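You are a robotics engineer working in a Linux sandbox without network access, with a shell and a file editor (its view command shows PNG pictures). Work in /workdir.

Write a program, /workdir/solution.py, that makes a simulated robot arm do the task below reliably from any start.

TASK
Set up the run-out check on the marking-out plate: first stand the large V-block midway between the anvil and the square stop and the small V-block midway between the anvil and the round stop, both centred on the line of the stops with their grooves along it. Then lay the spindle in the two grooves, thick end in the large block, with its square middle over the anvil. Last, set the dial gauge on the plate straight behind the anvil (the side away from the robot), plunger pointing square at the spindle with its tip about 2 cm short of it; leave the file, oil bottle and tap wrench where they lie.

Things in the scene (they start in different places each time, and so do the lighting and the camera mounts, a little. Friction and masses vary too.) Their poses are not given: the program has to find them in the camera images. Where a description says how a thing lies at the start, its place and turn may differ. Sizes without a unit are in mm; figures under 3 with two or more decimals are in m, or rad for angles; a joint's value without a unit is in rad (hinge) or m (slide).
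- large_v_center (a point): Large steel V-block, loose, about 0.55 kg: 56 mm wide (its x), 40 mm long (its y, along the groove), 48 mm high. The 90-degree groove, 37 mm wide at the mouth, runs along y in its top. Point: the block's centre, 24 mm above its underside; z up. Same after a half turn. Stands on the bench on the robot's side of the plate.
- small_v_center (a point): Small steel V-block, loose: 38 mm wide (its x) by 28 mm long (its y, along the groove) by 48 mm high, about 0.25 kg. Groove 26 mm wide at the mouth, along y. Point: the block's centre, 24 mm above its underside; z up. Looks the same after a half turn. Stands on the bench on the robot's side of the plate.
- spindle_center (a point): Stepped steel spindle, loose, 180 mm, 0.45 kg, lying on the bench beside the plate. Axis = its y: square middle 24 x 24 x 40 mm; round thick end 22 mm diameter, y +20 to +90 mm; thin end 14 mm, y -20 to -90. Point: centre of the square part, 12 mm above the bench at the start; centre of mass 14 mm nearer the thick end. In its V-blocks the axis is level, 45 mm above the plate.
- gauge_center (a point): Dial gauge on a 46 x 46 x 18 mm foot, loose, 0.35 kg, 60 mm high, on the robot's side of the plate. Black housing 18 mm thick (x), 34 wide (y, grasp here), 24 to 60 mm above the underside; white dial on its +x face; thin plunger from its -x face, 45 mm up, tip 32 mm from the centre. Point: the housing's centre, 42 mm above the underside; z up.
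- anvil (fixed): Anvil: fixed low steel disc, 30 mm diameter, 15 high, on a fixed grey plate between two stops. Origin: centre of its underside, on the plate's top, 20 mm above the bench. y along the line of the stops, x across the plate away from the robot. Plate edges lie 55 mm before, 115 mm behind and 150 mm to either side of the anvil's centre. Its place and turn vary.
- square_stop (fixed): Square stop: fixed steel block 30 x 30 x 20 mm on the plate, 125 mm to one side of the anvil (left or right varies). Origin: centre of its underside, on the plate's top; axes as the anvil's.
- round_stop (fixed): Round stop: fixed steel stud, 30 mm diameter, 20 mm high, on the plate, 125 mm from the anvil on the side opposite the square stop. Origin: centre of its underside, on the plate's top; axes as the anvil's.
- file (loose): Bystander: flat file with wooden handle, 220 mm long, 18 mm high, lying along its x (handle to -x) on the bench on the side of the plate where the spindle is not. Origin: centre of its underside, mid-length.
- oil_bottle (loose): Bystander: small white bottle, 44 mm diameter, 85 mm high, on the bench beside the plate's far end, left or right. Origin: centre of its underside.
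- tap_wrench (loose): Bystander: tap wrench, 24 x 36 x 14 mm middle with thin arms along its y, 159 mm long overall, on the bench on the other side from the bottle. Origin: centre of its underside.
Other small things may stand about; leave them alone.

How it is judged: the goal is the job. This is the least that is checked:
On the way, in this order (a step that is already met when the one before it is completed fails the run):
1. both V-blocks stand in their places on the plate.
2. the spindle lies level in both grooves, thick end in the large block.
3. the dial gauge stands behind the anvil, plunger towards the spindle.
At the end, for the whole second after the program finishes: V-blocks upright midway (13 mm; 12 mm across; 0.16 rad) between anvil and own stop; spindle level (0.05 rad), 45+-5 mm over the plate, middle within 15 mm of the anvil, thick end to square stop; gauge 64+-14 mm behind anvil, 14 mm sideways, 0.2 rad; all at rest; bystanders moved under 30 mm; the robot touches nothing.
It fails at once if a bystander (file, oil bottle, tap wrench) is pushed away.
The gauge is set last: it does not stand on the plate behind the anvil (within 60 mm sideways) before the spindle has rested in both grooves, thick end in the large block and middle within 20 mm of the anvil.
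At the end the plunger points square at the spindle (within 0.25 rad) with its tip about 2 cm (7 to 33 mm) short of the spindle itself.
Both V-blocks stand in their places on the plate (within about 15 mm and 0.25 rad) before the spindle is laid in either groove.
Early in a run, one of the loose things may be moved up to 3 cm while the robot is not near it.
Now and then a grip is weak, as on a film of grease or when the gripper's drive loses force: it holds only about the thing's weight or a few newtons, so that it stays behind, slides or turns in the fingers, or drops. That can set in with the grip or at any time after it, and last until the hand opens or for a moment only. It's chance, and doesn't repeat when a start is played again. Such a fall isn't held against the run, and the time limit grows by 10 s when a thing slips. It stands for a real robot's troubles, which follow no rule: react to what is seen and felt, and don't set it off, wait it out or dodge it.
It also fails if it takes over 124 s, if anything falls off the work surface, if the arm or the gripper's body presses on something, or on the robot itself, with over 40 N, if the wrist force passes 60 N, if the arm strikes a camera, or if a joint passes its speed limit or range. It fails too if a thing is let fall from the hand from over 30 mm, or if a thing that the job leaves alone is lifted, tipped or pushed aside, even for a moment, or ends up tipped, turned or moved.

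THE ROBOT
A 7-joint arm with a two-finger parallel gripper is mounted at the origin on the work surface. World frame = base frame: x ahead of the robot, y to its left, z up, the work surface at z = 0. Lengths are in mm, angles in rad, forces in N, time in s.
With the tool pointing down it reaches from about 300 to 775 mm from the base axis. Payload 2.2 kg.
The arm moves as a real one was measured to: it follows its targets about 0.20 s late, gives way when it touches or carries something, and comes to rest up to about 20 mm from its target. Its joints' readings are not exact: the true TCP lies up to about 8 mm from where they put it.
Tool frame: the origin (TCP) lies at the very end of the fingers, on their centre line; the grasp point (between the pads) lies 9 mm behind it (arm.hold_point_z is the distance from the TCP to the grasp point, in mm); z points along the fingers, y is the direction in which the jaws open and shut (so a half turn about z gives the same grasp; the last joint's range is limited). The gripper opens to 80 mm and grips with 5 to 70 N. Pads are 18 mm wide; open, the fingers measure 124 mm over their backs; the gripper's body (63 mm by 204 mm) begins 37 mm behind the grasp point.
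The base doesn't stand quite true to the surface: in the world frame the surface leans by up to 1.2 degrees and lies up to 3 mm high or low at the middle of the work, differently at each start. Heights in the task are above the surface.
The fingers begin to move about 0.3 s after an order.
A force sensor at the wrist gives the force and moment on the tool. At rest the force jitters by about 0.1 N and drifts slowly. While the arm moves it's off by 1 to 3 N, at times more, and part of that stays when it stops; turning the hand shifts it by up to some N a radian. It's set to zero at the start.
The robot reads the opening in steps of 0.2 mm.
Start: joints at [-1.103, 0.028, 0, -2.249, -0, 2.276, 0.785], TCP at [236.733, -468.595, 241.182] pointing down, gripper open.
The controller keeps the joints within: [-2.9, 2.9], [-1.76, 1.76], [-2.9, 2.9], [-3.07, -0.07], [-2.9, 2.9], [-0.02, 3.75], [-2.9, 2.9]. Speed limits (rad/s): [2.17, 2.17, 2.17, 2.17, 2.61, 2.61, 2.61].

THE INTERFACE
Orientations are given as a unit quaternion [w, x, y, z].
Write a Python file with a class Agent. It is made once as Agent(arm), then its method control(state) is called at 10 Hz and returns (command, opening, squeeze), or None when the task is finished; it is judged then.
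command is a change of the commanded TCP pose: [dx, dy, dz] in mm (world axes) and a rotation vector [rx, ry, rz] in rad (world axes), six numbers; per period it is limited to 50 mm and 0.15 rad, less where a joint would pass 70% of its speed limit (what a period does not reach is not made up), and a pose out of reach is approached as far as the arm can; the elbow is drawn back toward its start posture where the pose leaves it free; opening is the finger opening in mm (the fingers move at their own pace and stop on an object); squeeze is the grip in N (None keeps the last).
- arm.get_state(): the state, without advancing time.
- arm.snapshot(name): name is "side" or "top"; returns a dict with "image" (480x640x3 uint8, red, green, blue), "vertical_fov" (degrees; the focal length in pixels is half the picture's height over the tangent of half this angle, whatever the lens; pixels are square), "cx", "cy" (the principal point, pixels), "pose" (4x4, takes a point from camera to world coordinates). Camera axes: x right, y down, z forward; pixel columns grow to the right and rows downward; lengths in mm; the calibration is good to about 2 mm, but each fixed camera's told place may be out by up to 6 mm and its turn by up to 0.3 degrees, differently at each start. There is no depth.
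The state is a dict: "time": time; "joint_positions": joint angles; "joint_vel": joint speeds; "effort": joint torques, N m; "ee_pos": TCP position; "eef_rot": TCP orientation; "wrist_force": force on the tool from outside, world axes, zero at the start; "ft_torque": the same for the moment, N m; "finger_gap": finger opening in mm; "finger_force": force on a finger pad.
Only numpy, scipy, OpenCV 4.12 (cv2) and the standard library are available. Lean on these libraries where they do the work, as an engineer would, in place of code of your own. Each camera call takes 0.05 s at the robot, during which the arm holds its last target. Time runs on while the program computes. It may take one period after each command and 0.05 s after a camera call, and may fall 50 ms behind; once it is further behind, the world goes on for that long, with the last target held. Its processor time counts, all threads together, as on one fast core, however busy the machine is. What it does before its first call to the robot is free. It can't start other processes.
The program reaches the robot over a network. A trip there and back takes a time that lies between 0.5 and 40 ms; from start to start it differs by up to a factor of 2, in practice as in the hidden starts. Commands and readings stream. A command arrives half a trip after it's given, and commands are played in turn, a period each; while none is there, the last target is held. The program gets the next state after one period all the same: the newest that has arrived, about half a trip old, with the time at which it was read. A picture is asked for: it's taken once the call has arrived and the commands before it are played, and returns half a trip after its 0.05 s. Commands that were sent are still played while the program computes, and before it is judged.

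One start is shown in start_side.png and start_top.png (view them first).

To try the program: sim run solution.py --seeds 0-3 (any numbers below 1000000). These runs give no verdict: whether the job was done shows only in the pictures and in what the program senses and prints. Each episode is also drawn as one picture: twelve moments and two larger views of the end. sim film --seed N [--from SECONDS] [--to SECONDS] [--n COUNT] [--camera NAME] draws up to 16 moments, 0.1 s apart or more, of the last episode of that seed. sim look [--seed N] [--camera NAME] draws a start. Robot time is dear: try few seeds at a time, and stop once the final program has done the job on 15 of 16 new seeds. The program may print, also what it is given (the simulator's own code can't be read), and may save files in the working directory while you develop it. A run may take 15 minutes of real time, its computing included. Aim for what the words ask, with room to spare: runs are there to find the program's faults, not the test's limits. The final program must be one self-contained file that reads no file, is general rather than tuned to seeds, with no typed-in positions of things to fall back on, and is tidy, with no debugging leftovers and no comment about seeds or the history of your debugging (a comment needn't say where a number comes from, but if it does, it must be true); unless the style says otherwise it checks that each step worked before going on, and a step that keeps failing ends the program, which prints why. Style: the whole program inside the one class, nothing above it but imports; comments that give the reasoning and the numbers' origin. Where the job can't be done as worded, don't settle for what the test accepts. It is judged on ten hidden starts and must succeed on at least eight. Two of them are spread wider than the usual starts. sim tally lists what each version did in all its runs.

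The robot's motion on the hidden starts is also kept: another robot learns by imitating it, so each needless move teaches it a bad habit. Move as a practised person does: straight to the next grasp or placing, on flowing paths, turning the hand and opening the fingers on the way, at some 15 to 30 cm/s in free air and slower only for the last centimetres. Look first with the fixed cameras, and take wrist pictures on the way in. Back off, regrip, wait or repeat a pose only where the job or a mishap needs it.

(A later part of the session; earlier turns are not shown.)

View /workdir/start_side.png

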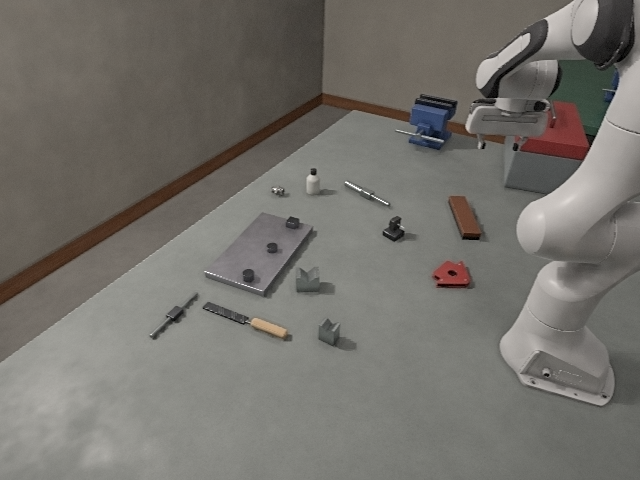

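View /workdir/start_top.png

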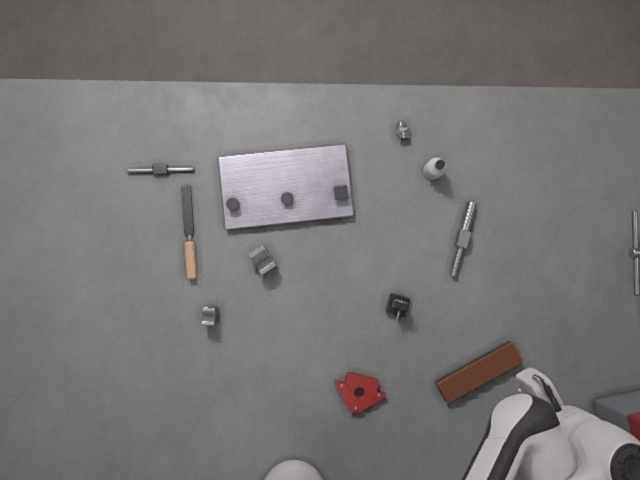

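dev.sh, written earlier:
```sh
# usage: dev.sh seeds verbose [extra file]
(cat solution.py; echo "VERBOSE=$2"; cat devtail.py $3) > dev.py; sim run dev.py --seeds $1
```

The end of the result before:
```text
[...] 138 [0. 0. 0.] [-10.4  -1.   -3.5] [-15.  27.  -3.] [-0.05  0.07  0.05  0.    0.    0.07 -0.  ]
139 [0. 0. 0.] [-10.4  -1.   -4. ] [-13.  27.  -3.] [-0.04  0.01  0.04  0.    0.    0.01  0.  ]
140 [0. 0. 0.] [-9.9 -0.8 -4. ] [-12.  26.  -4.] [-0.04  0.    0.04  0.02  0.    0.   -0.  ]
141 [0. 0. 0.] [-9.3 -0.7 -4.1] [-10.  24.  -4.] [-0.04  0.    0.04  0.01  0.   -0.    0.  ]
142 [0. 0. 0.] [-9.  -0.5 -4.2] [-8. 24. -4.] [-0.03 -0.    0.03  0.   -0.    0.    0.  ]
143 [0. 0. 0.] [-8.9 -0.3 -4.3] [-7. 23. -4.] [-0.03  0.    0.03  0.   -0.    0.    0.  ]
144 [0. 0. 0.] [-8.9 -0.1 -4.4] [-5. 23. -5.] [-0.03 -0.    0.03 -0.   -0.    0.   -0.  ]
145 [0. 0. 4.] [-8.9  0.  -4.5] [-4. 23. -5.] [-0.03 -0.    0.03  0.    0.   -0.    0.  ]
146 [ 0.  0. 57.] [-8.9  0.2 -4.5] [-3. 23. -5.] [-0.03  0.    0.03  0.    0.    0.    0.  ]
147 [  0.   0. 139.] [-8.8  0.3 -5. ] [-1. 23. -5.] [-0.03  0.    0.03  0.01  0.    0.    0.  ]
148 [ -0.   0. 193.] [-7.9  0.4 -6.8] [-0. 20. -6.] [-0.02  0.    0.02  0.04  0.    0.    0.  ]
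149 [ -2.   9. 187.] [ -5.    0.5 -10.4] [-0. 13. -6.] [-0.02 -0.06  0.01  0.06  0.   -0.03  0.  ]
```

```bash
cd /workdir; cat > fr4.py <<'E'
exec(open('fr2.py').read().split('for kind in (0,1,2)')[0])
W=np.array([0.08, 0.23, 0.41, 0.31, 0.07, -0.05, -0.05])
E=Y-lag(U6,W)
a=np.arctan2(U[:,1],U[:,0]); al=np.arctan2(Y[:,1],Y[:,0])
def cyl(X,a): return np.c_[np.cos(a)*X[:,0]+np.sin(a)*X[:,1],-np.sin(a)*X[:,0]+np.cos(a)*X[:,1],X[:,2]]
v=np.c_[cyl(dU[:,:3]*1000,a),100*(dU[:,5]-np.diff(a,prepend=a[0]))]; Ec=np.c_[cyl(E[:,:3],al),1000*cyl(E[:,3:],al)]
def dahl(d,d0):
    s=np.zeros(d.shape[1]);o=[]
    for x in d: s=s+(np.sign(x)-s)*(1-np.exp(-abs(x)/d0)); o.append(s)
    return np.array(o)
rest=[i for i in range(8,N-1) if abs(dU[i-3:i+1]).max()<1e-9 and abs(dU[i+1]).max()>0]
end=[i-4 for i in rest]
def fit(name,F,show=False):
    X=np.c_[lag(F,W),np.ones(N)]; c=np.linalg.lstsq(X[10:],Ec[10:],rcond=None)[0]; r=Ec-X@c
    print(name,r[10:].std(0),abs(r[10:]).max(0)[:3],'rest',np.sqrt((r[rest]**2).mean(0))[:3],'end',np.sqrt((r[end]**2).mean(0))[:3])
    if show: print(c.T); print(r[rest].T)
acc=np.diff(v,axis=0,prepend=v[:1])
fit('none',v[:,:0]);fit('v',v)
for d0 in (2,6,20):
    fit('v+s %d'%d0,np.c_[v,dahl(v,d0)],d0==6)
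    fit('v+s+a',np.c_[v,dahl(v,d0),acc[:,:3]],d0==6)
    fit('v+sj',np.c_[v,dahl(dq*500,d0)])
    fit('v+sj+a',np.c_[v,dahl(dq*500,d0),acc[:,:3]])
    fit('v+s2+a',np.c_[v,dahl(np.c_[v,v[:,0]-v[:,2]],d0),acc[:,:3]],d0==6)
E
python3 fr4.py
```

```text
none [ 8.12  1.58  4.7   9.48 14.02 18.71] [23.04  4.93 10.83] rest [2.91 0.64 1.32] end [3.64 0.42 2.08]
v [ 3.89  1.53  1.68  8.45  8.7  10.35] [8.87 4.91 4.15] rest [3.58 0.64 1.61] end [4.32 0.42 2.52]
v+s 2 [2.12 1.49 1.51 7.06 6.66 5.83] [5.58 4.6  3.7 ] rest [1.2  0.87 0.73] end [1.2  0.74 1.69]
v+s+a [1.62 1.41 1.51 6.96 4.78 5.79] [4.9  3.8  3.77] rest [0.98 0.88 0.71] end [1.14 0.77 1.74]
v+sj [2.25 1.18 1.36 6.81 5.46 8.46] [5.97 3.91 3.71] rest [1.32 0.81 0.92] end [1.43 0.64 1.41]
v+sj+a [1.86 0.98 1.32 6.76 3.89 8.44] [5.01 3.1  3.79] rest [1.1  0.83 0.95] end [1.48 0.7  1.47]
v+s2+a [1.49 1.41 1.21 6.96 4.77 5.62] [5.26 3.8  3.65] rest [0.82 0.88 0.47] end [1.05 0.77 1.2 ]
v+s 6 [2.08 1.5  1.54 7.16 6.24 5.4 ] [5.83 4.75 3.87] rest [1.26 0.8  0.77] end [1.27 0.71 1.73]
[[ -0.71   0.03   0.08   0.03  -2.23  -0.06   3.26  -0.02  -3.98]
 [ -0.     0.    -0.03   0.03  -0.12  -0.1   -0.06   0.4   -0.65]
 [  0.35  -0.02  -0.45  -0.15  -0.66  -0.06  -0.72  -0.1   -5.39]
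 [  0.05   0.05  -0.12  -0.05  -0.2    4.82  -1.26  -1.73  -2.82]
 [ -0.99   0.17   0.12  -0.06  -2.14   0.    -8.24  -0.2   15.2 ]
 [  0.04  -0.2    0.01  -2.52   0.2   -3.94  -0.31 -13.02  -2.06]]
[[ 2.04  0.39 -1.6   0.49  0.8   0.96 -1.57]
 [ 1.12 -0.13  0.6   0.32 -1.29 -1.03 -0.23]
 [ 0.5   0.76  1.11  0.9  -0.13 -0.2   1.1 ]
 [ 3.21 -5.19  3.82 -1.01 -8.82 -0.18 -1.66]
 [ 2.12  0.55 -3.    1.09  1.8   1.23 -3.78]
 [ 0.15 -0.38 -3.61 -1.64  8.22  1.18 -0.58]]
v+s+a [1.65 1.42 1.53 7.07 4.72 5.34] [3.99 3.91 3.97] rest [1.01 0.82 0.71] end [1.14 0.76 1.79]
[[ -0.73   0.01   0.1    0.02  -1.96   0.05   3.03  -0.02   0.74   0.1   -0.22  -4.04]
 [ -0.01   0.01  -0.03   0.04  -0.09  -0.17  -0.05   0.37   0.05  -0.25   0.    -0.66]
 [  0.35  -0.02  -0.44  -0.15  -0.66  -0.07  -0.79  -0.1   -0.01  -0.02  -0.07  -5.38]
 [  0.06   0.06  -0.17  -0.05  -0.33   4.71  -0.86  -1.76  -0.36  -0.2    0.36  -2.82]
 [ -1.08   0.16  -0.05  -0.09  -1.45   0.03  -6.95  -0.38   1.68  -0.33   1.13  14.93]
 [  0.03  -0.19   0.02  -2.52   0.28  -4.03  -0.33 -13.05   0.17  -0.39  -0.02  -2.08]]
[[ 1.45 -0.21 -1.63  0.13  0.2   0.62 -1.37]
 [ 1.17 -0.09  0.71  0.25 -1.21 -1.09 -0.28]
 [ 0.42  0.69  1.03  0.82 -0.21 -0.28  1.01]
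 [ 3.85 -4.55  4.22 -0.55 -8.09  0.27 -1.51]
 [ 3.03  1.35 -0.71  2.16  3.04  2.35 -1.64]
 [ 0.14 -0.4  -3.43 -1.81  8.28  1.04 -0.63]]
v+sj [2.1  1.28 1.38 6.13 4.35 6.06] [5.68 3.87 3.95] rest [1.39 1.07 0.86] end [1.5  0.81 1.46]
v+sj+a [1.78 1.11 1.33 6.1  3.47 6.03] [4.8  2.99 3.97] rest [1.1  1.08 0.88] end [1.43 0.87 1.49]
v+s2+a [1.31 1.42 1.19 7.06 4.72 4.92] [3.53 3.87 3.16] rest [0.86 0.81 0.42] end [0.96 0.76 1.26]
[[ -0.59   0.01  -0.     0.04  -1.47  -0.05   1.76  -0.03  -2.8    0.63   0.08  -0.17  -3.34]
 [ -0.01   0.01  -0.02   0.04  -0.11  -0.17  -0.01   0.37   0.08   0.05  -0.25   0.    -0.68]
 [  0.21  -0.01  -0.34  -0.17  -1.13   0.03   0.43  -0.09   2.69   0.09  -0.    -0.11  -6.06]
 [  0.02   0.07  -0.14  -0.06  -0.47   4.74  -0.48  -1.76   0.83  -0.33  -0.19   0.35  -3.03]
 [ -1.06   0.16  -0.06  -0.08  -1.4    0.02  -7.08  -0.38  -0.3    1.67  -0.33   1.13  15.  ]
 [  0.33  -0.21  -0.2   -2.48   1.3   -4.24  -2.98 -13.07  -5.87  -0.05  -0.44   0.08  -0.61]]
[[ 1.93  0.24 -0.22  0.39  0.67  0.88 -0.17]
 [ 1.15 -0.11  0.67  0.25 -1.22 -1.1  -0.32]
 [-0.04  0.26 -0.33  0.57 -0.66 -0.53 -0.15]
 [ 3.71 -4.68  3.8  -0.63 -8.23  0.19 -1.87]
 [ 3.08  1.4  -0.56  2.19  3.09  2.38 -1.51]
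 [ 1.15  0.53 -0.47 -1.27  9.25  1.58  1.91]]
v+s 20 [2.18 1.52 1.53 7.3  5.82 6.77] [5.64 4.85 3.71] rest [1.11 0.69 0.8 ] end [1.13 0.59 1.74]
v+s+a [1.88 1.43 1.51 7.24 4.88 6.65] [4.7  4.01 3.85] rest [0.78 0.73 0.66] end [0.92 0.7  1.78]
v+sj [1.64 1.3  1.44 5.99 4.   3.96] [5.68 3.72 3.74] rest [0.51 1.   0.68] end [0.59 0.61 1.34]
v+sj+a [1.48 1.14 1.34 5.92 3.79 3.75] [4.15 3.56 3.61] rest [0.5  0.96 0.78] end [0.55 0.65 1.31]
v+s2+a [1.24 1.42 1.23 7.19 4.85 5.96] [3.19 4.08 3.7 ] rest [0.83 0.71 0.44] end [0.62 0.69 1.4 ]
```

```bash
cd /workdir; cat >> fr4.py <<'E'
print('sparse')
s=dahl(np.c_[v[:,0],v[:,2],v[:,0]-v[:,2]],8); Ec-=Ec[0]; print(Ec[0])
fit('sp',np.c_[v[:,[0,2]],acc[:,0],s],True)
fit('sp',np.c_[v[:,[0,2]],s],True)
E
python3 fr4.py | sed -n '/sparse/,$p'
```

```text
sparse
[0. 0. 0. 0. 0. 0.]
sp [ 1.33  1.55  1.39  9.13  5.79 17.76] [3.89 4.78 4.33] rest [1.03 0.64 0.45] end [0.85 0.42 1.14]
[[-0.57 -0.03  0.56 -1.44  1.7  -3.26 -0.61]
 [-0.03 -0.02  0.06 -0.01  0.23  0.33 -0.86]
 [ 0.22 -0.37  0.08 -1.19  0.38  2.48 -2.71]
 [ 0.23 -0.16 -0.43 -0.76 -2.54 -1.12 -1.07]
 [-0.99  0.07  1.78 -2.   -8.59 -0.6   8.  ]
 [ 0.64 -0.08 -0.63 -4.25 -8.7  -8.47  2.45]]
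[[  2.09   0.51   0.1    0.72   0.9    1.17   0.27]
 [  0.68  -0.59   0.68   0.63  -0.96  -0.49  -0.26]
 [  0.13   0.54  -0.26   0.66  -0.56  -0.52  -0.07]
 [  8.28  -0.01   6.52  -7.91  -7.1   -8.11  -7.23]
 [  1.77   0.38  -3.04   0.63   1.23   0.63  -3.67]
 [  8.52   8.71 -13.63  -3.09  -8.73  -7.95   7.47]]
sp [ 1.59  1.56  1.39  9.15  6.42 17.79] [4.76 4.8  4.24] rest [1.19 0.64 0.45] end [0.91 0.42 1.15]
[[-0.52 -0.04 -1.6   1.46 -3.73 -0.43]
 [-0.03 -0.02 -0.03  0.21  0.28 -0.84]
 [ 0.23 -0.37 -1.22  0.34  2.42 -2.69]
 [ 0.19 -0.15 -0.63 -2.36 -0.76 -1.2 ]
 [-0.84  0.03 -2.54 -9.36 -2.12  8.57]
 [ 0.58 -0.06 -4.06 -8.43 -7.93  2.25]]
[[  2.28   0.74  -0.01   0.94   1.12   1.39   0.16]
 [  0.7   -0.57   0.67   0.66  -0.94  -0.47  -0.27]
 [  0.15   0.57  -0.28   0.69  -0.53  -0.49  -0.09]
 [  8.13  -0.18   6.61  -8.08  -7.27  -8.28  -7.14]
 [  2.4    1.09  -3.41   1.34   1.95   1.35  -4.04]
 [  8.29   8.45 -13.5   -3.35  -8.99  -8.2    7.6 ]]
```

```bash
cd /workdir; python3 - <<'E'
s=open('solution.py').read()
def rep(a,b,n=1):
    global s
    assert s.count(a)>=1,a
    s=s.replace(a,b)
rep('''    # The dark disc''','''    # Joint friction holds the hand back by up to 18 mm. Fitted to logged moves. Rows: its offset
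    # outward (mm), upward (mm) and in tilt (rad). Columns: the step outward and upward (mm per
    # period), the last direction (+-1) of travel outward, upward and outward-minus-upward, and 1.
    FRICTION = np.array([[-0.52, -0.04, -1.6, 1.5, -3.7, -0.4],
                         [0.23, -0.37, -1.2, 0.3, 2.4, -2.7],
                         [-0.0008, 0.0, -0.0025, -0.0094, -0.0021, 0.0086]])
    # The dark disc''')
i=s.index('    def command(self)'); j=s.index('    # ------------------------------------------------------------------ finding things')
s=s[:i]+'''    def command(self):
        """Aim the arm off the path by as much as friction will hold it back. What offset remains
        (a load, mostly) is found by comparing the hand with its lagged aims, and trimmed away."""
        now, wanted = self.state["time"], self.reference(self.clock + 0.1)
        times, aims = (np.array(column) for column in zip(*self.aims))
        past = np.array([np.interp(now - 0.1 * np.arange(7), times, column) for column in aims.T])
        error = self.reported - past @ self.ARM_RESPONSE - self.trim
        # In fast motion the error is mostly the network's delay, which passes by itself.
        pace = np.linalg.norm((past[:, 1] - past[:, 3]) * [1, 1, 1, 200, 200, 200]) / 0.2
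        self.trim += 0.25 / (1 + (pace / 50) ** 2) * self.trim_gain * error
        self.fix += 0.4 * self.trim_gain * (self.hand_fix(wanted) - self.fix)
        self.force_zero += 0.1 * self.trim_gain[2] * self.push()
        aim = wanted - self.fix - self.trim
        self.aims = self.aims[-20:] + [(max(now, times[-1]) + 1e-4, aims[-1]), (now + 0.1, aim)]

        last, new = self.sent, aim - self.friction(wanted)
        for part, most in ((slice(0, 3), 48.0), (slice(3, 6), 0.148)):
            new[part] = last[part] + (new - last)[part] / max(1, np.linalg.norm((new - last)[part]) / most)
        self.sent = new
        turn = Rotation.from_matrix(self.hand_rot(new) @ self.hand_rot(last).T).as_rotvec()
        return np.r_[(new - last)[:3], turn]

    def friction(self, wanted):
        bearing = np.arctan2(wanted[1], wanted[0])
        outward = np.array([np.cos(bearing), np.sin(bearing)])
        step, self.wanted = wanted - self.wanted, wanted
        out, up = outward @ step[:2], step[2]
        # The friction swings round over the first 8 mm after a reversal.
        moves = np.array([out, up, out - up])
        self.heading += (np.sign(moves) - self.heading) * (1 - np.exp(-abs(moves) / 8))
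        radial, height, tilt = self.FRICTION @ np.r_[out, up, self.heading, 1]
        return np.r_[radial * outward, height, 0, tilt * np.cos(wanted[3] - bearing), tilt * np.sin(wanted[3] - bearing)]

'''+s[j:]
rep('''            self.origin, self.force_zero = reported.copy(), np.zeros(3)
            self.sent = [(state["time"], reported)]
''','''            self.halt(reported)
            self.sent, self.aims = reported, [(state["time"], reported)]
''')
rep('''        self.origin, self.strokes, self.trim_gain = pose.copy(), [], np.zeros(6)''','''        self.origin, self.wanted, self.strokes, self.trim_gain = pose.copy(), pose, [], np.zeros(6)''')
rep('''        self.trim_gain = np.ones(6)
        self.opening''','''        self.fix = np.zeros(6)          # the camera's correction, as far as it is applied yet
        self.heading = np.zeros(3)      # last directions of travel (see FRICTION)
        self.force_zero = np.zeros(3)
        self.opening''')
rep('''        self.views = [self.view(name) for name in ("top", "side")]
        self.measure_hand''','''        top = self.view("top")
        yield       # a command in between, since the arm is held for each picture
        self.views = [top, self.view("side")]
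        self.measure_hand''')
rep("self.look(","yield from self.look(")
rep('''        # The free move ends 4 mm high; the creep overlaps its tail, so the hand never stops between.
        over, down = self.travel(target + [0, 0, 4''','''        # The free move ends 8 mm high; the creep overlaps its tail, so the hand never stops between.
        over, down = self.travel(target + [0, 0, 8''')
rep("if height < -8:","if self.reference()[2] < target[2] - 16:")
rep("down.end - 0.2:\n                self.trim_gain[2]","down.end - 0.15:\n                self.trim_gain[2]")
rep("CREEP = 18.0","CREEP = 20.0")
rep("(1.0, 0.85, 0.7, 0.55, 0.4, 0.25)","(0.85, 0.7, 0.55, 0.4, 0.25)")
rep("1.5 * np.linalg.norm(swept - straight, axis=-1).max(1) - 1.5","3 * np.linalg.norm(swept - straight, axis=-1).max(1) - 1.5")
open('solution.py','w').write(s)
s=open('devtail.py').read()
rep("        super().look(skip)","        yield from super().look(skip)")
rep("def control(s, st):","def control(s, st):")
open('devtail.py','w').write(s)
E
bash dev.sh 0-0 1; python3 lg.py 3 2.5 12
```

```text
seed 0: ran (33.69 s, 2.28 s of it while the program computed)
  peaks (forces smoothed over 0.04 s; joint_speed as a share of its limit): {'wrist_N': 12.85, 'joint_speed': 0.58}
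  printed:
    spindle: it touched down 10 mm too high; looking again.
    Stopped: spindle cannot be found again.
    LOG 3 slow steps [(0.0, 0.97), (30.8, 1.91)]
    0.1 survey {'plate': ([670.0, -108.0], -0.2), 'spindle': ([570.0, -412.0], -1.38), 'large': ([515.0, 30.0], 2.73), 'gauge': ([384.0, -230.0], 0.17), 'bottle': ([742.0, 288.0], 0.15), 'small': ([381.0, 203.0], 0.46)} [-8.3 13.8]
    0.1  grip large (0, -1, 1) 80.0 room 25 [1.16, 0.0, 0.0] [1.37, 0.0, 0.0]
    0.1 travel up 0 0.1s over 0.0-3.4 down -209 2.1-3.6
    3.2 look at [460. -73. 236.] v [141. 223. -43.] fix [6.  3.6] [] {'disc': ('t', 0.91), 'spindle': ('t', 0.59), 'large': ('ts', 0.61), 'gauge': ('s', 0.5), 'bottle': ('ts', 0.66), 'small': ('ts', 0.5)}
    3.2  grip large (0, -1, 1) 80.0 room 25 [1.16, 0.0, 0.0] [1.37, 0.0, 0.0]
    4.8 look at [517.  29.  32.] v [ 1.  1. -1.] fix [6.5 4.1] [] {'disc': ('t', 0.94), 'pads': (0.21, array([ 0. ,  1. , -1.4])), 'spindle': ('t', 0.59), 'gauge': ('ts', 0.5), 'bottle': ('ts', 0.65), 'small': ('s', 0.5)}
    4.8 ! moved small [ 8.9 13.5  0. ] ('s', 0.5)
    5.2 held large gap 55.7 off [ 2.9 -1.3  2.4]
    5.2 travel up 56 0.6s over 0.1-1.5 down -30 1.1-1.6
    7.0 down [-4.   0.1  2. ] gap 55.7
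    7.3 look at [ 655. -170.   50.] v [-0.  0. -0.] fix [6.9 3. ] [] {'disc': ('t', 0.93), 'pads': (0.15, array([-2. , -1. , -3.5])), 'spindle': ('ts', 0.49), 'gauge': ('ts', 0.35), 'bottle': ('ts', 0.66), 'small': ('ts', 0.53)}
    7.5  grip small (0, 1, 0) 62 room 27 [1.98, 0.0, 0.0] [1.37, 0.0, 0.0]
    7.5 travel up 40 0.5s over 0.1-2.8 down -57 2.2-2.9
    9.5 look at [453. 117.  90.] v [-139.  185.    5.] fix [6. 4.] [] {'disc': ('t', 0.93), 'pads': (0.3, array([-2. , -2. , -1.4])), 'spindle': ('t', 0.6), 'large': ('t', 0.58), 'gauge': ('ts', 0.51), 'bottle': ('ts', 0.66), 'small': ('s', 0.5)}
    9.5 ! moved large [-4.  4.  0.] ('t', 0.58)
    9.5  grip large (0, 1, 0) 80.0 room 25 [1.32, 0.0, 0.0] [1.37, 0.0, 0.0]
    9.5 travel up 0 0.1s over 0.0-2.3 down -44 1.9-2.5
    11.0 look at [573. -46.  92.] v [ 139. -208.  -12.] fix [6.5 3.9] [] {'disc': ('t', 0.94), 'pads': (0.35, array([-2. , -1. , -1.4])), 'spindle': ('t', 0.59), 'large': ('t', 0.53), 'gauge': ('ts', 0.5), 'bottle': ('ts', 0.66), 'small': ('ts', 0.51)}
    11.0  grip large (0, 1, 0) 80.0 room 25 [1.4, 0.0, 0.0] [1.37, 0.0, 0.0]
    12.4 look at [ 652. -165.   46.] v [ 7. -3.  6.] fix [6.4 3.1] [] {'disc': ('t', 0.94), 'pads': (0.28, array([-1. ,  0. , -5.6])), 'spindle': ('ts', 0.49), 'gauge': ('ts', 0.49), 'bottle': ('ts', 0.66), 'small': ('ts', 0.53)}
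    12.8 held large gap 55.7 off [2.5 0.3 1.1]
    12.8 travel up 19 0.3s over 0.2-0.4 down -10 0.3-0.6
    14.0 down [-0.2 -0.3  0.2] gap 55.7
    14.3 look at [ 659. -169.   47.] v [ 0. -0.  0.] fix [6.6 3.1] [] {'disc': ('t', 0.94), 'pads': (0.23, array([ 2. , -1. , -2.8])), 'spindle': ('ts', 0.48), 'gauge': ('ts', 0.49), 'bottle': ('ts', 0.66), 'small': ('ts', 0.53)}
    14.4  grip small (0, 1, 0) 62 room 27 [1.98, 0.0, 0.0] [1.37, 0.0, 0.0]
    14.4 travel up 40 0.5s over 0.1-2.8 down -54 2.2-2.9
    16.4 look at [456. 117.  87.] v [-136.  176.    6.] fix [7.3 1.9] [] {'disc': ('t', 0.93), 'pads': (0.29, array([-2. , -2. , -3.5])), 'spindle': ('t', 0.6), 'large': ('t', 0.58), 'gauge': ('ts', 0.51), 'bottle': ('ts', 0.66), 'small': ('s', 0.49)}
    16.4 ! moved large [-4.4  0.   0. ] ('t', 0.58)
    16.4  grip small (0, 1, 0) 62 room 27 [1.98, 0.0, 0.0] [1.37, 0.0, 0.0]
    17.9 look at [391. 218.  34.] v [-1.  3. -0.] fix [6.1 5. ] [] {'disc': ('t', 0.9), 'pads': (0.34, array([2. , 2. , 0.7])), 'spindle': ('ts', 0.49), 'large': ('t', 0.59), 'gauge': ('t', 0.57), 'bottle': ('ts', 0.66)}
    18.3 held small gap 37.7 off [1.1 0.8 1.3]
    18.3 travel up 33 0.4s over 0.1-2.4 down -10 2.1-2.4
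    21.5 down [1.1 0.1 3.1] gap 37.7
    21.8 look at [684. -46.  51.] v [1. 3. 0.] fix [6.6 3.3] [] {'disc': ('t', 0.93), 'pads': (0.24, array([-2. ,  1. , -4.9])), 'spindle': ('ts', 0.49), 'large': ('t', 0.49), 'gauge': ('ts', 0.5), 'bottle': ('ts', 0.66)}
    21.9  grip spindle (0, 1, 0) 48 room 23 [0.19, 0.0, 0.0] [-1.81, 0.0, 0.0]
    21.9 travel up 40 0.5s over 0.1-2.3 down -89 1.5-2.4
    23.5 look at [ 608. -299.   94.] v [ -78. -281.    5.] fix [6.6 3.2] [] {'disc': ('t', 0.93), 'spindle': ('ts', 0.48), 'large': ('s', 0.5), 'gauge': ('s', 0.49), 'bottle': ('ts', 0.66), 'small': ('ts', 0.35)}
    23.5  grip spindle (0, 1, 0) 48 room 23 [0.19, 0.0, 0.0] [-1.81, 0.0, 0.0]
    25.4 look at [ 580. -412.    3.] v [-1.  1. -2.] fix [6.6 1.8] [] {'disc': ('t', 0.84), 'large': ('ts', 0.52), 'gauge': ('s', 0.49), 'bottle': ('ts', 0.66), 'small': ('ts', 0.35)}
    25.8 held spindle gap 23.8 off [ 0.9 -1.7  0.6]
    25.8 travel up 95 0.7s over 0.1-3.0 down -30 2.6-3.1
    28.9 ! it touched down 10 mm too high [-6.8 -0.1  9.7] gap 23.8
    28.9 ! letgo spindle it touched down 10 mm too high
    29.2 travel up 81 0.7s over 0.2-1.0 down 0 0.9-1.0
    30.9 look at [655.   2. 154.] v [ 4. -1. -1.] fix [6.1 3.4] [] {'disc': ('t', 0.92), 'pads': (0.32, array([ 0. , -2. , -5.6])), 'large': ('t', 0.29), 'gauge': ('ts', 0.5), 'bottle': ('ts', 0.65), 'small': ('s', 0.36)}
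    30.9 ! lost spindle None
    30.9 ! moved large [-5.4  0.5  0. ] ('t', 0.29)
    30.9 ! found spindle 0.24 [655.   -8.2  50.2] up [0.0, -0.47, 0.88]
    END large [-9.9 -1.3] -0.01 | small [-1.3  1.9] -0.03 | spindle [-7.9 -1.3] -0.03 | gauge [-320.1 -177.1] 0.37
seed 0 drawn, picture: /workdir/pics/film_45_0.png
1 run
2.50 [ 351.7 -256.3  239.9] -0.17 ref [29.2 48.5 -2.0] trim [-0.6 -0.8 -0.2] F [-1.3 -0.3 -0.3] M [1 2 0] op 80 gap 79.9 ff 0.0 cpu 0.00
2.60 [ 367.2 -229.0  239.8] -0.04 ref [29.3 49.0 -1.9] trim [-0.6 -0.8 -0.2] F [-1.3 -0.9 -0.1] M [2 3 0] op 80 gap 79.9 ff 0.0 cpu 0.00
2.70 [ 382.8 -201.9  239.7] 0.08 ref [29.0 49.0 -1.7] trim [-0.6 -0.8 -0.2] F [-0.7  0.4 -0.7] M [1 2 1] op 80 gap 79.9 ff 0.0 cpu 0.00
2.80 [ 397.0 -174.7  239.5] 0.21 ref [29.5 48.1 -1.6] trim [-0.6 -0.8 -0.2] F [-0.2 -0.3 -1.1] M [3 5 1] op 80 gap 79.9 ff 0.0 cpu 0.00
2.90 [ 411.5 -148.1  239.8] 0.33 ref [29.1 46.4 -2.0] trim [-0.6 -0.8 -0.1] F [-0.6 -0.9  0.3] M [4 5 3] op 80 gap 79.9 ff 0.0 cpu 0.00
3.00 [ 434.0 -110.0  239.9] 0.50 ref [25.9 42.6 -6.8] trim [-0.6 -0.8 -0.1] F [-1.5 -1.8  0.6] M [2 4 2] op 80 gap 79.9 ff 0.0 cpu 0.01
3.15 [460.2 -73.0 236.1] 0.65 ref [ 17.2  36.7 -19.1] trim [-0.6 -0.9 -0.1] F [-0.6  0.0 -0.0] M [6 5 2] op 80 gap 79.9 ff 0.0 cpu 0.03
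3.31 [472.3 -53.7 229.0] 0.74 ref [ 14.4  34.0 -28.6] trim [-0.6 -0.9 -0.1] F [-0.2 -1.1  0.4] M [6 5 0] op 80 gap 79.9 ff 0.0 cpu 0.00
3.41 [483.0 -36.8 216.5] 0.83 ref [ 11.7  31.2 -37.0] trim [-0.6 -0.9 -0.1] F [-1.4 -1.5  1.5] M [-5  2  4] op 80 gap 79.9 ff 0.0 cpu 0.00
3.51 [491.2 -19.0 196.9] 0.91 ref [ 10.0  25.0 -41.3] trim [-0.6 -0.9 -0.1] F [ 0.0 -0.1 -0.4] M [5 2 3] op 80 gap 79.9 ff 0.0 cpu 0.00
3.61 [496.5  -4.3 174.1] 0.98 ref [  9.8  19.1 -43.9] trim [-0.7 -0.9 -0.1] F [-1.0 -0.2 -1.1] M [4 4 2] op 80 gap 79.9 ff 0.0 cpu 0.00
3.71 [500.5   7.5 149.9] 1.04 ref [  9.5  13.8 -44.9] trim [-0.7 -1.0 -0.1] F [-1.0 -1.3  0.1] M [2 5 1] op 80 gap 79.9 ff 0.0 cpu 0.00
3.81 [503.7  16.2 125.4] 1.08 ref [  8.7   9.5 -43.6] trim [-0.7 -1.0 -0.1] F [-0.5 -0.8 -0.6] M [2 6 2] op 80 gap 79.9 ff 0.0 cpu 0.00
3.91 [506.3  21.6 101.4] 1.11 ref [  7.6   6.5 -39.4] trim [-0.8 -1.0 -0.1] F [-0.2 -0.6 -0.7] M [3 6 3] op 80 gap 79.9 ff 0.0 cpu 0.00
4.01 [508.1  24.8  79.1] 1.14 ref [  6.4   4.4 -32.5] trim [-0.8 -1.0 -0.0] F [-0.8 -0.3 -0.6] M [-2  5 -1] op 80 gap 79.9 ff 0.0 cpu 0.00
4.11 [509.3  26.5  60.1] 1.15 ref [  5.3   2.9 -23.8] trim [-0.9 -1.1  0.0] F [-0.5 -1.2 -0.4] M [-3  6  2] op 80 gap 79.9 ff 0.0 cpu 0.00
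4.21 [510.3  27.4  45.6] 1.16 ref [  4.3   2.0 -14.7] trim [-1.1 -1.1  0.1] F [-0.4 -1.3 -0.6] M [-6  5  1] op 80 gap 79.9 ff 0.0 cpu 0.00
4.31 [511.3  27.9  36.3] 1.16 ref [ 3.3  1.5 -7.0] trim [-1.3 -1.3  0.3] F [-0.8 -1.1 -1.2] M [-5  5  1] op 80 gap 79.9 ff 0.0 cpu 0.00
4.41 [512.6  28.1  31.9] 1.16 ref [ 1.9  1.3 -2.8] trim [-1.6 -1.5  0.7] F [-1.1 -0.8 -0.5] M [-5  6  1] op 80 gap 79.9 ff 0.0 cpu 0.00
4.51 [514.1  28.1  31.3] 1.16 ref [ 0.5  1.3 -2.1] trim [-1.6 -1.5  0.7] F [-0.8 -1.3 -0.3] M [-5  4  1] op 0 gap 79.9 ff 0.0 cpu 0.00
4.61 [515.9  28.1  31.8] 1.16 ref [-1.3  1.2 -2.7] trim [-1.6 -1.5  0.7] F [-0.9 -1.0  0.0] M [-4  5  3] op 0 gap 79.9 ff 0.0 cpu 0.01
4.76 [516.9  28.8  31.8] 1.17 ref [-2.3  0.6 -2.6] trim [-1.6 -1.5  0.7] F [-1.0 -1.2 -0.2] M [-5  7  1] op 0 gap 79.9 ff 0.0 cpu 0.03
4.92 [516.9  28.7  31.7] 1.17 ref [-2.3  0.7 -2.5] trim [-1.6 -1.5  0.7] F [-0.9 -1.0  0.0] M [-3  7  3] op 0 gap 73.0 ff 0.0 cpu 0.00
5.02 [516.9  28.4  31.6] 1.17 ref [-2.4  1.0 -2.4] trim [-1.6 -1.5  0.7] F [-1.1 -1.3 -0.0] M [-2  7  0] op 0 gap 63.5 ff 0.0 cpu 0.00
5.12 [517.4  28.0  31.6] 1.17 ref [-2.8  1.4 -2.4] trim [-1.6 -1.5  0.7] F [-2.4 -1.1  3.0] M [-2 31  2] op 0 gap 55.7 ff 49.9 cpu 0.00
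5.22 [517.5  28.1  31.6] 1.17 ref [-2.9  1.3 -2.4] trim [-1.0 -1.9  1.3] F [-2.9 -1.8  4.5] M [-9 52  4] op 0 gap 55.7 ff 49.9 cpu 0.01
5.32 [517.7  28.1  31.6] 1.16 ref [-3.1  1.3 -0.0] trim [-0.5 -2.3  1.7] F [-2.6 -1.9  3.8] M [-9 47  5] op 0 gap 55.7 ff 49.9 cpu 0.00
5.42 [517.8  28.1  31.7] 1.16 ref [-2.5  0.4 11.2] trim [-0.0 -2.5  1.7] F [-0.6 -1.5 -1.6] M [-14 -12   0] op 0 gap 55.7 ff 49.9 cpu 0.00
5.52 [517.7  28.4  32.3] 1.16 ref [ 0.7 -4.4 28.5] trim [ 0.1 -2.5  1.3] F [-1.3 -1.0 -5.3] M [1 4 2] op 0 gap 55.7 ff 49.9 cpu 0.00
5.62 [517.5  27.2  37.9] 1.16 ref [  7.8 -12.6  39.3] trim [ 0.1 -2.5  1.1] F [-1.6 -0.5 -6.0] M [ 0 10  4] op 0 gap 55.7 ff 49.9 cpu 0.00
5.72 [519.7  23.9  51.2] 1.17 ref [ 16.3 -24.3  33.8] trim [ 0.1 -2.5  1.0] F [-1.6 -0.8 -4.7] M [10 16  1] op 0 gap 55.7 ff 49.9 cpu 0.00
5.82 [527.0  15.7  67.2] 1.18 ref [ 23.5 -36.1  18.5] trim [ 0.1 -2.4  0.8] F [-1.7 -0.2 -3.2] M [15 17  1] op 0 gap 55.7 ff 49.9 cpu 0.00
5.92 [539.0   0.8  78.4] 1.20 ref [ 28.4 -44.8   7.3] trim [ 0.1 -2.3  0.7] F [-0.8 -0.2 -3.1] M [12  9  1] op 0 gap 55.7 ff 49.9 cpu 0.00
6.02 [553.6 -20.4  84.1] 1.22 ref [ 32.3 -49.2   1.6] trim [ 0.1 -2.3  0.7] F [-1.4  0.0 -3.2] M [10  9  3] op 0 gap 55.7 ff 49.9 cpu 0.00
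6.12 [570.3 -45.8  85.4] 1.24 ref [ 34.1 -49.4   0.2] trim [ 0.0 -2.3  0.7] F [-1.4 -0.5 -3.9] M [2 6 1] op 0 gap 55.7 ff 49.9 cpu 0.00
6.22 [588.0 -73.2  84.3] 1.27 ref [ 33.4 -45.7   1.4] trim [ 0.0 -2.3  0.7] F [-1.1 -2.6 -3.8] M [-4  1  2] op 0 gap 55.7 ff 49.9 cpu 0.00
6.32 [ 605.5 -100.1   82.2] 1.29 ref [ 30.4 -38.8   3.5] trim [ 0.0 -2.2  0.7] F [-1.4 -2.5 -3.8] M [-8 -2  2] op 0 gap 55.7 ff 49.9 cpu 0.00
6.42 [ 621.2 -124.2   80.1] 1.31 ref [ 25.5 -29.7   2.9] trim [-0.0 -2.2  0.6] F [-1.3 -1.8 -5.1] M [-14  -4   1] op 0 gap 55.7 ff 49.9 cpu 0.00
6.52 [ 634.4 -144.0   77.9] 1.33 ref [ 19.2 -19.5  -3.2] trim [-0.1 -2.3  0.5] F [-1.1 -3.0 -4.5] M [-19  -7   2] op 0 gap 55.7 ff 49.9 cpu 0.00
6.62 [ 644.6 -158.2   73.3] 1.35 ref [12.2 -9.8 -9.3] trim [-0.2 -2.3  0.4] F [-0.1 -2.1 -3.6] M [-19  -9   2] op 0 gap 55.7 ff 49.9 cpu 0.00
6.72 [ 649.5 -166.1   64.9] 1.36 ref [ 7.9 -2.8 -9.9] trim [-0.4 -2.3  0.4] F [ 0.1 -2.6 -3.7] M [-18  -5   3] op 0 gap 55.7 ff 49.9 cpu 0.00
6.82 [ 650.7 -168.5   55.0] 1.36 ref [ 6.8 -0.4 -3.3] trim [-0.8 -2.2  0.4] F [-0.5 -2.0 -5.2] M [-11   1   1] op 0 gap 55.7 ff 49.9 cpu 0.00
6.92 [ 652.2 -168.7   50.1] 1.37 ref [ 5.3 -0.3 -0.4] trim [-1.5 -2.0  0.4] F [-0.5 -1.6 -3.3] M [-16  -7   1] op 0 gap 55.7 ff 49.9 cpu 0.00
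7.02 [ 653.5 -168.8   49.7] 1.37 ref [0.0 0.0 0.0] trim [-1.5 -2.0  0.4] F [-3.2 -0.7  2.9] M [-12  41   0] op 80 gap 55.7 ff 49.9 cpu 0.00
7.12 [ 654.4 -169.0   49.8] 1.37 ref [-1.0  0.2 -0.0] trim [-1.5 -2.0  0.4] F [-1.2 -1.2 -1.3] M [-11   8   1] op 80 gap 55.7 ff 49.9 cpu 0.01
7.27 [ 654.9 -169.9   49.7] 1.37 ref [-1.4  1.1 -0.0] trim [-1.5 -2.0  0.4] F [-1.8 -0.7 -0.1] M [-5 15  2] op 80 gap 55.7 ff 49.9 cpu 0.09
7.48 [ 655.1 -170.1   49.9] 1.37 ref [-1.7  1.3 -0.2] trim [-1.1 -2.1  0.5] F [-0.7 -1.1 -0.0] M [-6  5  2] op 80 gap 68.1 ff 0.0 cpu 0.02
7.58 [ 655.3 -170.3   50.1] 1.37 ref [-1.8  1.5  2.3] trim [-0.8 -2.2  0.5] F [-0.6 -1.3 -0.0] M [-6  6  1] op 62 gap 77.4 ff 0.0 cpu 0.00
7.68 [ 655.3 -170.3   50.1] 1.37 ref [-2.1  1.9 13.8] trim [-0.6 -2.3  0.2] F [-1.1 -1.3 -0.4] M [-7  9  2] op 62 gap 79.7 ff 0.0 cpu 0.00
7.78 [ 656.5 -170.3   53.4] 1.37 ref [-4.4  3.4 25.8] trim [-0.4 -2.4 -0.0] F [-0.6 -1.0 -1.5] M [-6  6  2] op 62 gap 79.9 ff 0.0 cpu 0.00
7.88 [ 657.6 -169.8   63.6] 1.37 ref [-7.9  6.5 24.9] trim [-0.2 -2.5 -0.1] F [-0.5 -1.3 -0.2] M [-10   4   0] op 62 gap 79.9 ff 0.0 cpu 0.00
7.98 [ 657.2 -167.9   77.9] 1.37 ref [-11.6  10.6  11.8] trim [-0.1 -2.5 -0.1] F [-0.9 -1.9  0.5] M [-9  2  1] op 62 gap 73.9 ff 0.0 cpu 0.00
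8.08 [ 653.6 -163.5   88.4] 1.38 ref [-14.1  15.1   1.3] trim [ 0.3 -2.6 -0.1] F [-0.1 -1.4  1.2] M [-12   0   2] op 62 gap 64.9 ff 0.0 cpu 0.00
8.18 [ 645.7 -156.1   91.8] 1.39 ref [-14.2  19.5  -2.1] trim [ 0.3 -2.7 -0.1] F [-0.7 -1.4  0.6] M [-10   6   0] op 62 gap 62.4 ff 0.0 cpu 0.00
8.28 [ 636.5 -146.0   90.9] 1.41 ref [-15.0  24.2  -1.2] trim [ 0.3 -2.7 -0.1] F [-0.3 -1.7 -0.1] M [-8  5  3] op 62 gap 62.1 ff 0.0 cpu 0.00
8.38 [ 626.8 -133.6   88.8] 1.42 ref [-17.3  29.3   0.9] trim [ 0.2 -2.7 -0.1] F [-0.9 -2.0  0.4] M [-9  4  0] op 62 gap 61.9 ff 0.0 cpu 0.00
8.48 [ 616.1 -118.3   87.2] 1.45 ref [-20.3  34.1   2.5] trim [ 0.2 -2.7 -0.2] F [-0.8 -2.1  0.4] M [-12   2   2] op 62 gap 61.9 ff 0.0 cpu 0.00
8.58 [604.1 -99.8  86.6] 1.47 ref [-23.5  37.9   3.1] trim [ 0.2 -2.7 -0.2] F [-0.4 -1.7 -0.8] M [-12   2   1] op 62 gap 61.9 ff 0.0 cpu 0.00
8.68 [590.4 -78.5  86.9] 1.50 ref [-26.2  40.7   2.8] trim [ 0.2 -2.7 -0.2] F [-0.4 -2.3 -0.7] M [-9  2  1] op 62 gap 61.9 ff 0.0 cpu 0.00
8.78 [574.9 -54.9  87.5] 1.54 ref [-28.1  42.6   2.2] trim [ 0.2 -2.7 -0.2] F [ 0.9 -1.5 -0.1] M [-9  3  2] op 62 gap 61.9 ff 0.0 cpu 0.00
8.88 [558.1 -29.9  88.1] 1.58 ref [-29.1  43.8   1.6] trim [ 0.2 -2.7 -0.3] F [-0.7 -1.6 -0.5] M [-9  2  2] op 62 gap 61.9 ff 0.0 cpu 0.00
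8.98 [540.1  -4.0  88.5] 1.63 ref [-29.1  44.3   1.2] trim [ 0.2 -2.7 -0.3] F [-0.9 -1.9  0.8] M [-7  3  2] op 62 gap 61.9 ff 0.0 cpu 0.00
9.08 [521.7  22.0  88.8] 1.68 ref [-28.4  44.3   0.9] trim [ 0.1 -2.7 -0.3] F [-1.5 -2.1  0.6] M [-7  2  3] op 62 gap 61.9 ff 0.0 cpu 0.00
9.18 [503.2  47.9  88.9] 1.72 ref [-27.1  43.6   0.8] trim [ 0.1 -2.7 -0.3] F [-0.6 -1.9  0.0] M [-7  3  2] op 62 gap 61.9 ff 0.0 cpu 0.00
9.28 [476.3  85.8  89.2] 1.78 ref [-24.0  40.7   0.5] trim [ 0.1 -2.7 -0.3] F [-0.4 -1.7 -0.2] M [-6  3  2] op 62 gap 61.9 ff 0.0 cpu 0.01
9.43 [453.2 117.0  89.8] 1.83 ref [-21.4  39.7  -0.1] trim [ 0.1 -2.7 -0.3] F [-0.7 -0.5  0.7] M [-1  7  0] op 62 gap 61.9 ff 0.0 cpu 0.04
9.58 [439.1 135.5  90.1] 1.87 ref [-7.2 21.0 -0.4] trim [-0.0 -2.8 -0.3] F [-0.8 -0.7 -0.0] M [4 8 2] op 80 gap 61.9 ff 0.0 cpu 0.00
9.68 [429.3 148.7  90.6] 1.89 ref [ 3.5  6.5 -0.9] trim [-0.2 -2.8 -0.3] F [-1.0 -0.7  0.1] M [ 5 13  3] op 80 gap 61.9 ff 0.0 cpu 0.00
9.78 [425.9 155.3  90.9] 1.90 ref [ 9.3 -3.8 -1.2] trim [-0.9 -2.9 -0.1] F [-0.9 -0.6  0.1] M [4 5 4] op 80 gap 61.9 ff 0.0 cpu 0.00
9.88 [426.0 155.0  90.9] 1.89 ref [ 13.8 -10.1  -1.2] trim [-1.8 -3.2  0.1] F [-0.9 -1.0 -0.1] M [1 6 3] op 80 gap 61.9 ff 0.0 cpu 0.00
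9.98 [428.7 149.3  91.1] 1.88 ref [ 18.0 -14.6  -1.4] trim [-2.2 -3.3  0.2] F [-1.5 -0.7 -0.7] M [-4  6  4] op 80 gap 68.1 ff 0.0 cpu 0.00
10.08 [435.1 141.3  92.7] 1.86 ref [ 20.8 -20.3  -3.0] trim [-2.4 -3.4  0.3] F [-0.7 -0.8 -0.1] M [-3  6  2] op 80 gap 77.2 ff 0.0 cpu 0.00
10.18 [445.0 131.8  94.5] 1.84 ref [ 22.5 -28.0  -4.8] trim [-2.5 -3.4  0.4] F [-1.0 -0.6  0.0] M [-4  7  6] op 80 gap 79.7 ff 0.0 cpu 0.00
10.28 [457.2 119.9  95.2] 1.81 ref [ 24.1 -36.4  -5.5] trim [-2.5 -3.3  0.5] F [-1.2 -1.1  0.1] M [ 0 10  4] op 80 gap 79.9 ff 0.0 cpu 0.00
10.38 [470.9 103.9  94.9] 1.78 ref [ 25.8 -43.2  -5.2] trim [-2.5 -3.3  0.5] F [-1.0 -0.8 -0.3] M [1 9 0] op 80 gap 79.9 ff 0.0 cpu 0.00
10.48 [486.5  83.1  94.3] 1.74 ref [ 27.0 -47.2  -4.6] trim [-2.5 -3.2  0.6] F [-0.2 -1.2  0.2] M [0 9 3] op 80 gap 79.9 ff 0.0 cpu 0.00
10.58 [503.6  58.6  93.8] 1.70 ref [ 27.6 -48.8  -4.1] trim [-2.5 -3.2  0.6] F [-0.8 -1.4  0.5] M [-1  6  4] op 80 gap 79.9 ff 0.0 cpu 0.00
10.68 [521.3  32.2  93.5] 1.66 ref [ 27.8 -48.8  -3.8] trim [-2.5 -3.2  0.6] F [ 0.0 -1.6  1.3] M [-2  7  2] op 80 gap 79.9 ff 0.0 cpu 0.00
10.78 [549.7 -11.0  93.2] 1.59 ref [ 27.0 -46.5  -3.5] trim [-2.5 -3.2  0.6] F [-1.7 -2.4  0.0] M [-4  4  2] op 80 gap 79.9 ff 0.0 cpu 0.01
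10.94 [572.6 -46.0  92.0] 1.53 ref [ 27.8 -46.4  -2.3] trim [-2.5 -3.1  0.7] F [-0.2 -2.6 -0.2] M [-12   5   4] op 80 gap 79.9 ff 0.0 cpu 0.04
11.09 [589.3 -67.6  91.4] 1.49 ref [ 24.8 -44.9  -1.7] trim [-2.4 -3.1  0.7] F [-0.3 -2.4 -0.0] M [-7  4  1] op 80 gap 79.9 ff 0.0 cpu 0.00
11.19 [605.8 -89.7  90.9] 1.45 ref [ 19.9 -39.8  -1.2] trim [-2.4 -3.1  0.7] F [-1.2 -0.4 -0.5] M [-1  2  2] op 80 gap 79.9 ff 0.0 cpu 0.00
11.29 [ 620.2 -113.4   90.8] 1.41 ref [ 14.7 -29.7  -1.1] trim [-2.3 -3.1  0.7] F [-0.6 -2.4  0.1] M [-11  -4   1] op 80 gap 79.9 ff 0.0 cpu 0.00
11.39 [ 629.9 -133.1   90.3] 1.39 ref [ 12.0 -20.1  -0.9] trim [-2.3 -3.1  0.7] F [-0.5 -2.4 -0.1] M [-13   2  -1] op 80 gap 79.9 ff 0.0 cpu 0.00
11.49 [ 637.4 -147.1   89.8] 1.38 ref [  9.1 -12.7  -4.7] trim [-2.3 -3.1  0.7] F [-0.8 -1.7 -0.8] M [-11   4  -3] op 80 gap 79.9 ff 0.0 cpu 0.00
11.59 [ 643.7 -156.3   88.4] 1.38 ref [  5.3  -7.0 -13.6] trim [-2.4 -3.1  0.8] F [-0.7 -1.6  0.9] M [-10   1   0] op 80 gap 79.9 ff 0.0 cpu 0.00
11.69 [ 647.0 -161.4   83.3] 1.39 ref [  3.0  -3.3 -21.5] trim [-2.4 -3.1  0.8] F [-0.7 -2.2  1.3] M [-10  -2   2] op 80 gap 79.9 ff 0.0 cpu 0.00
11.79 [ 647.7 -163.5   73.6] 1.39 ref [  2.3  -1.2 -22.7] trim [-2.5 -3.0  0.9] F [-0.8 -1.8  0.4] M [-7  4 -1] op 80 gap 79.9 ff 0.0 cpu 0.00
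11.89 [ 647.8 -164.1   61.2] 1.40 ref [  2.2  -0.6 -15.4] trim [-2.6 -3.0  0.9] F [-0.4 -2.2 -0.6] M [-6  3  1] op 80 gap 79.9 ff 0.0 cpu 0.00
11.99 [ 647.7 -164.0   50.2] 1.40 ref [ 2.3 -0.8 -5.0] trim [-2.8 -2.9  0.8] F [-0.8 -1.3 -0.7] M [-4  5  2] op 80 gap 79.9 ff 0.0 cpu 0.00
```

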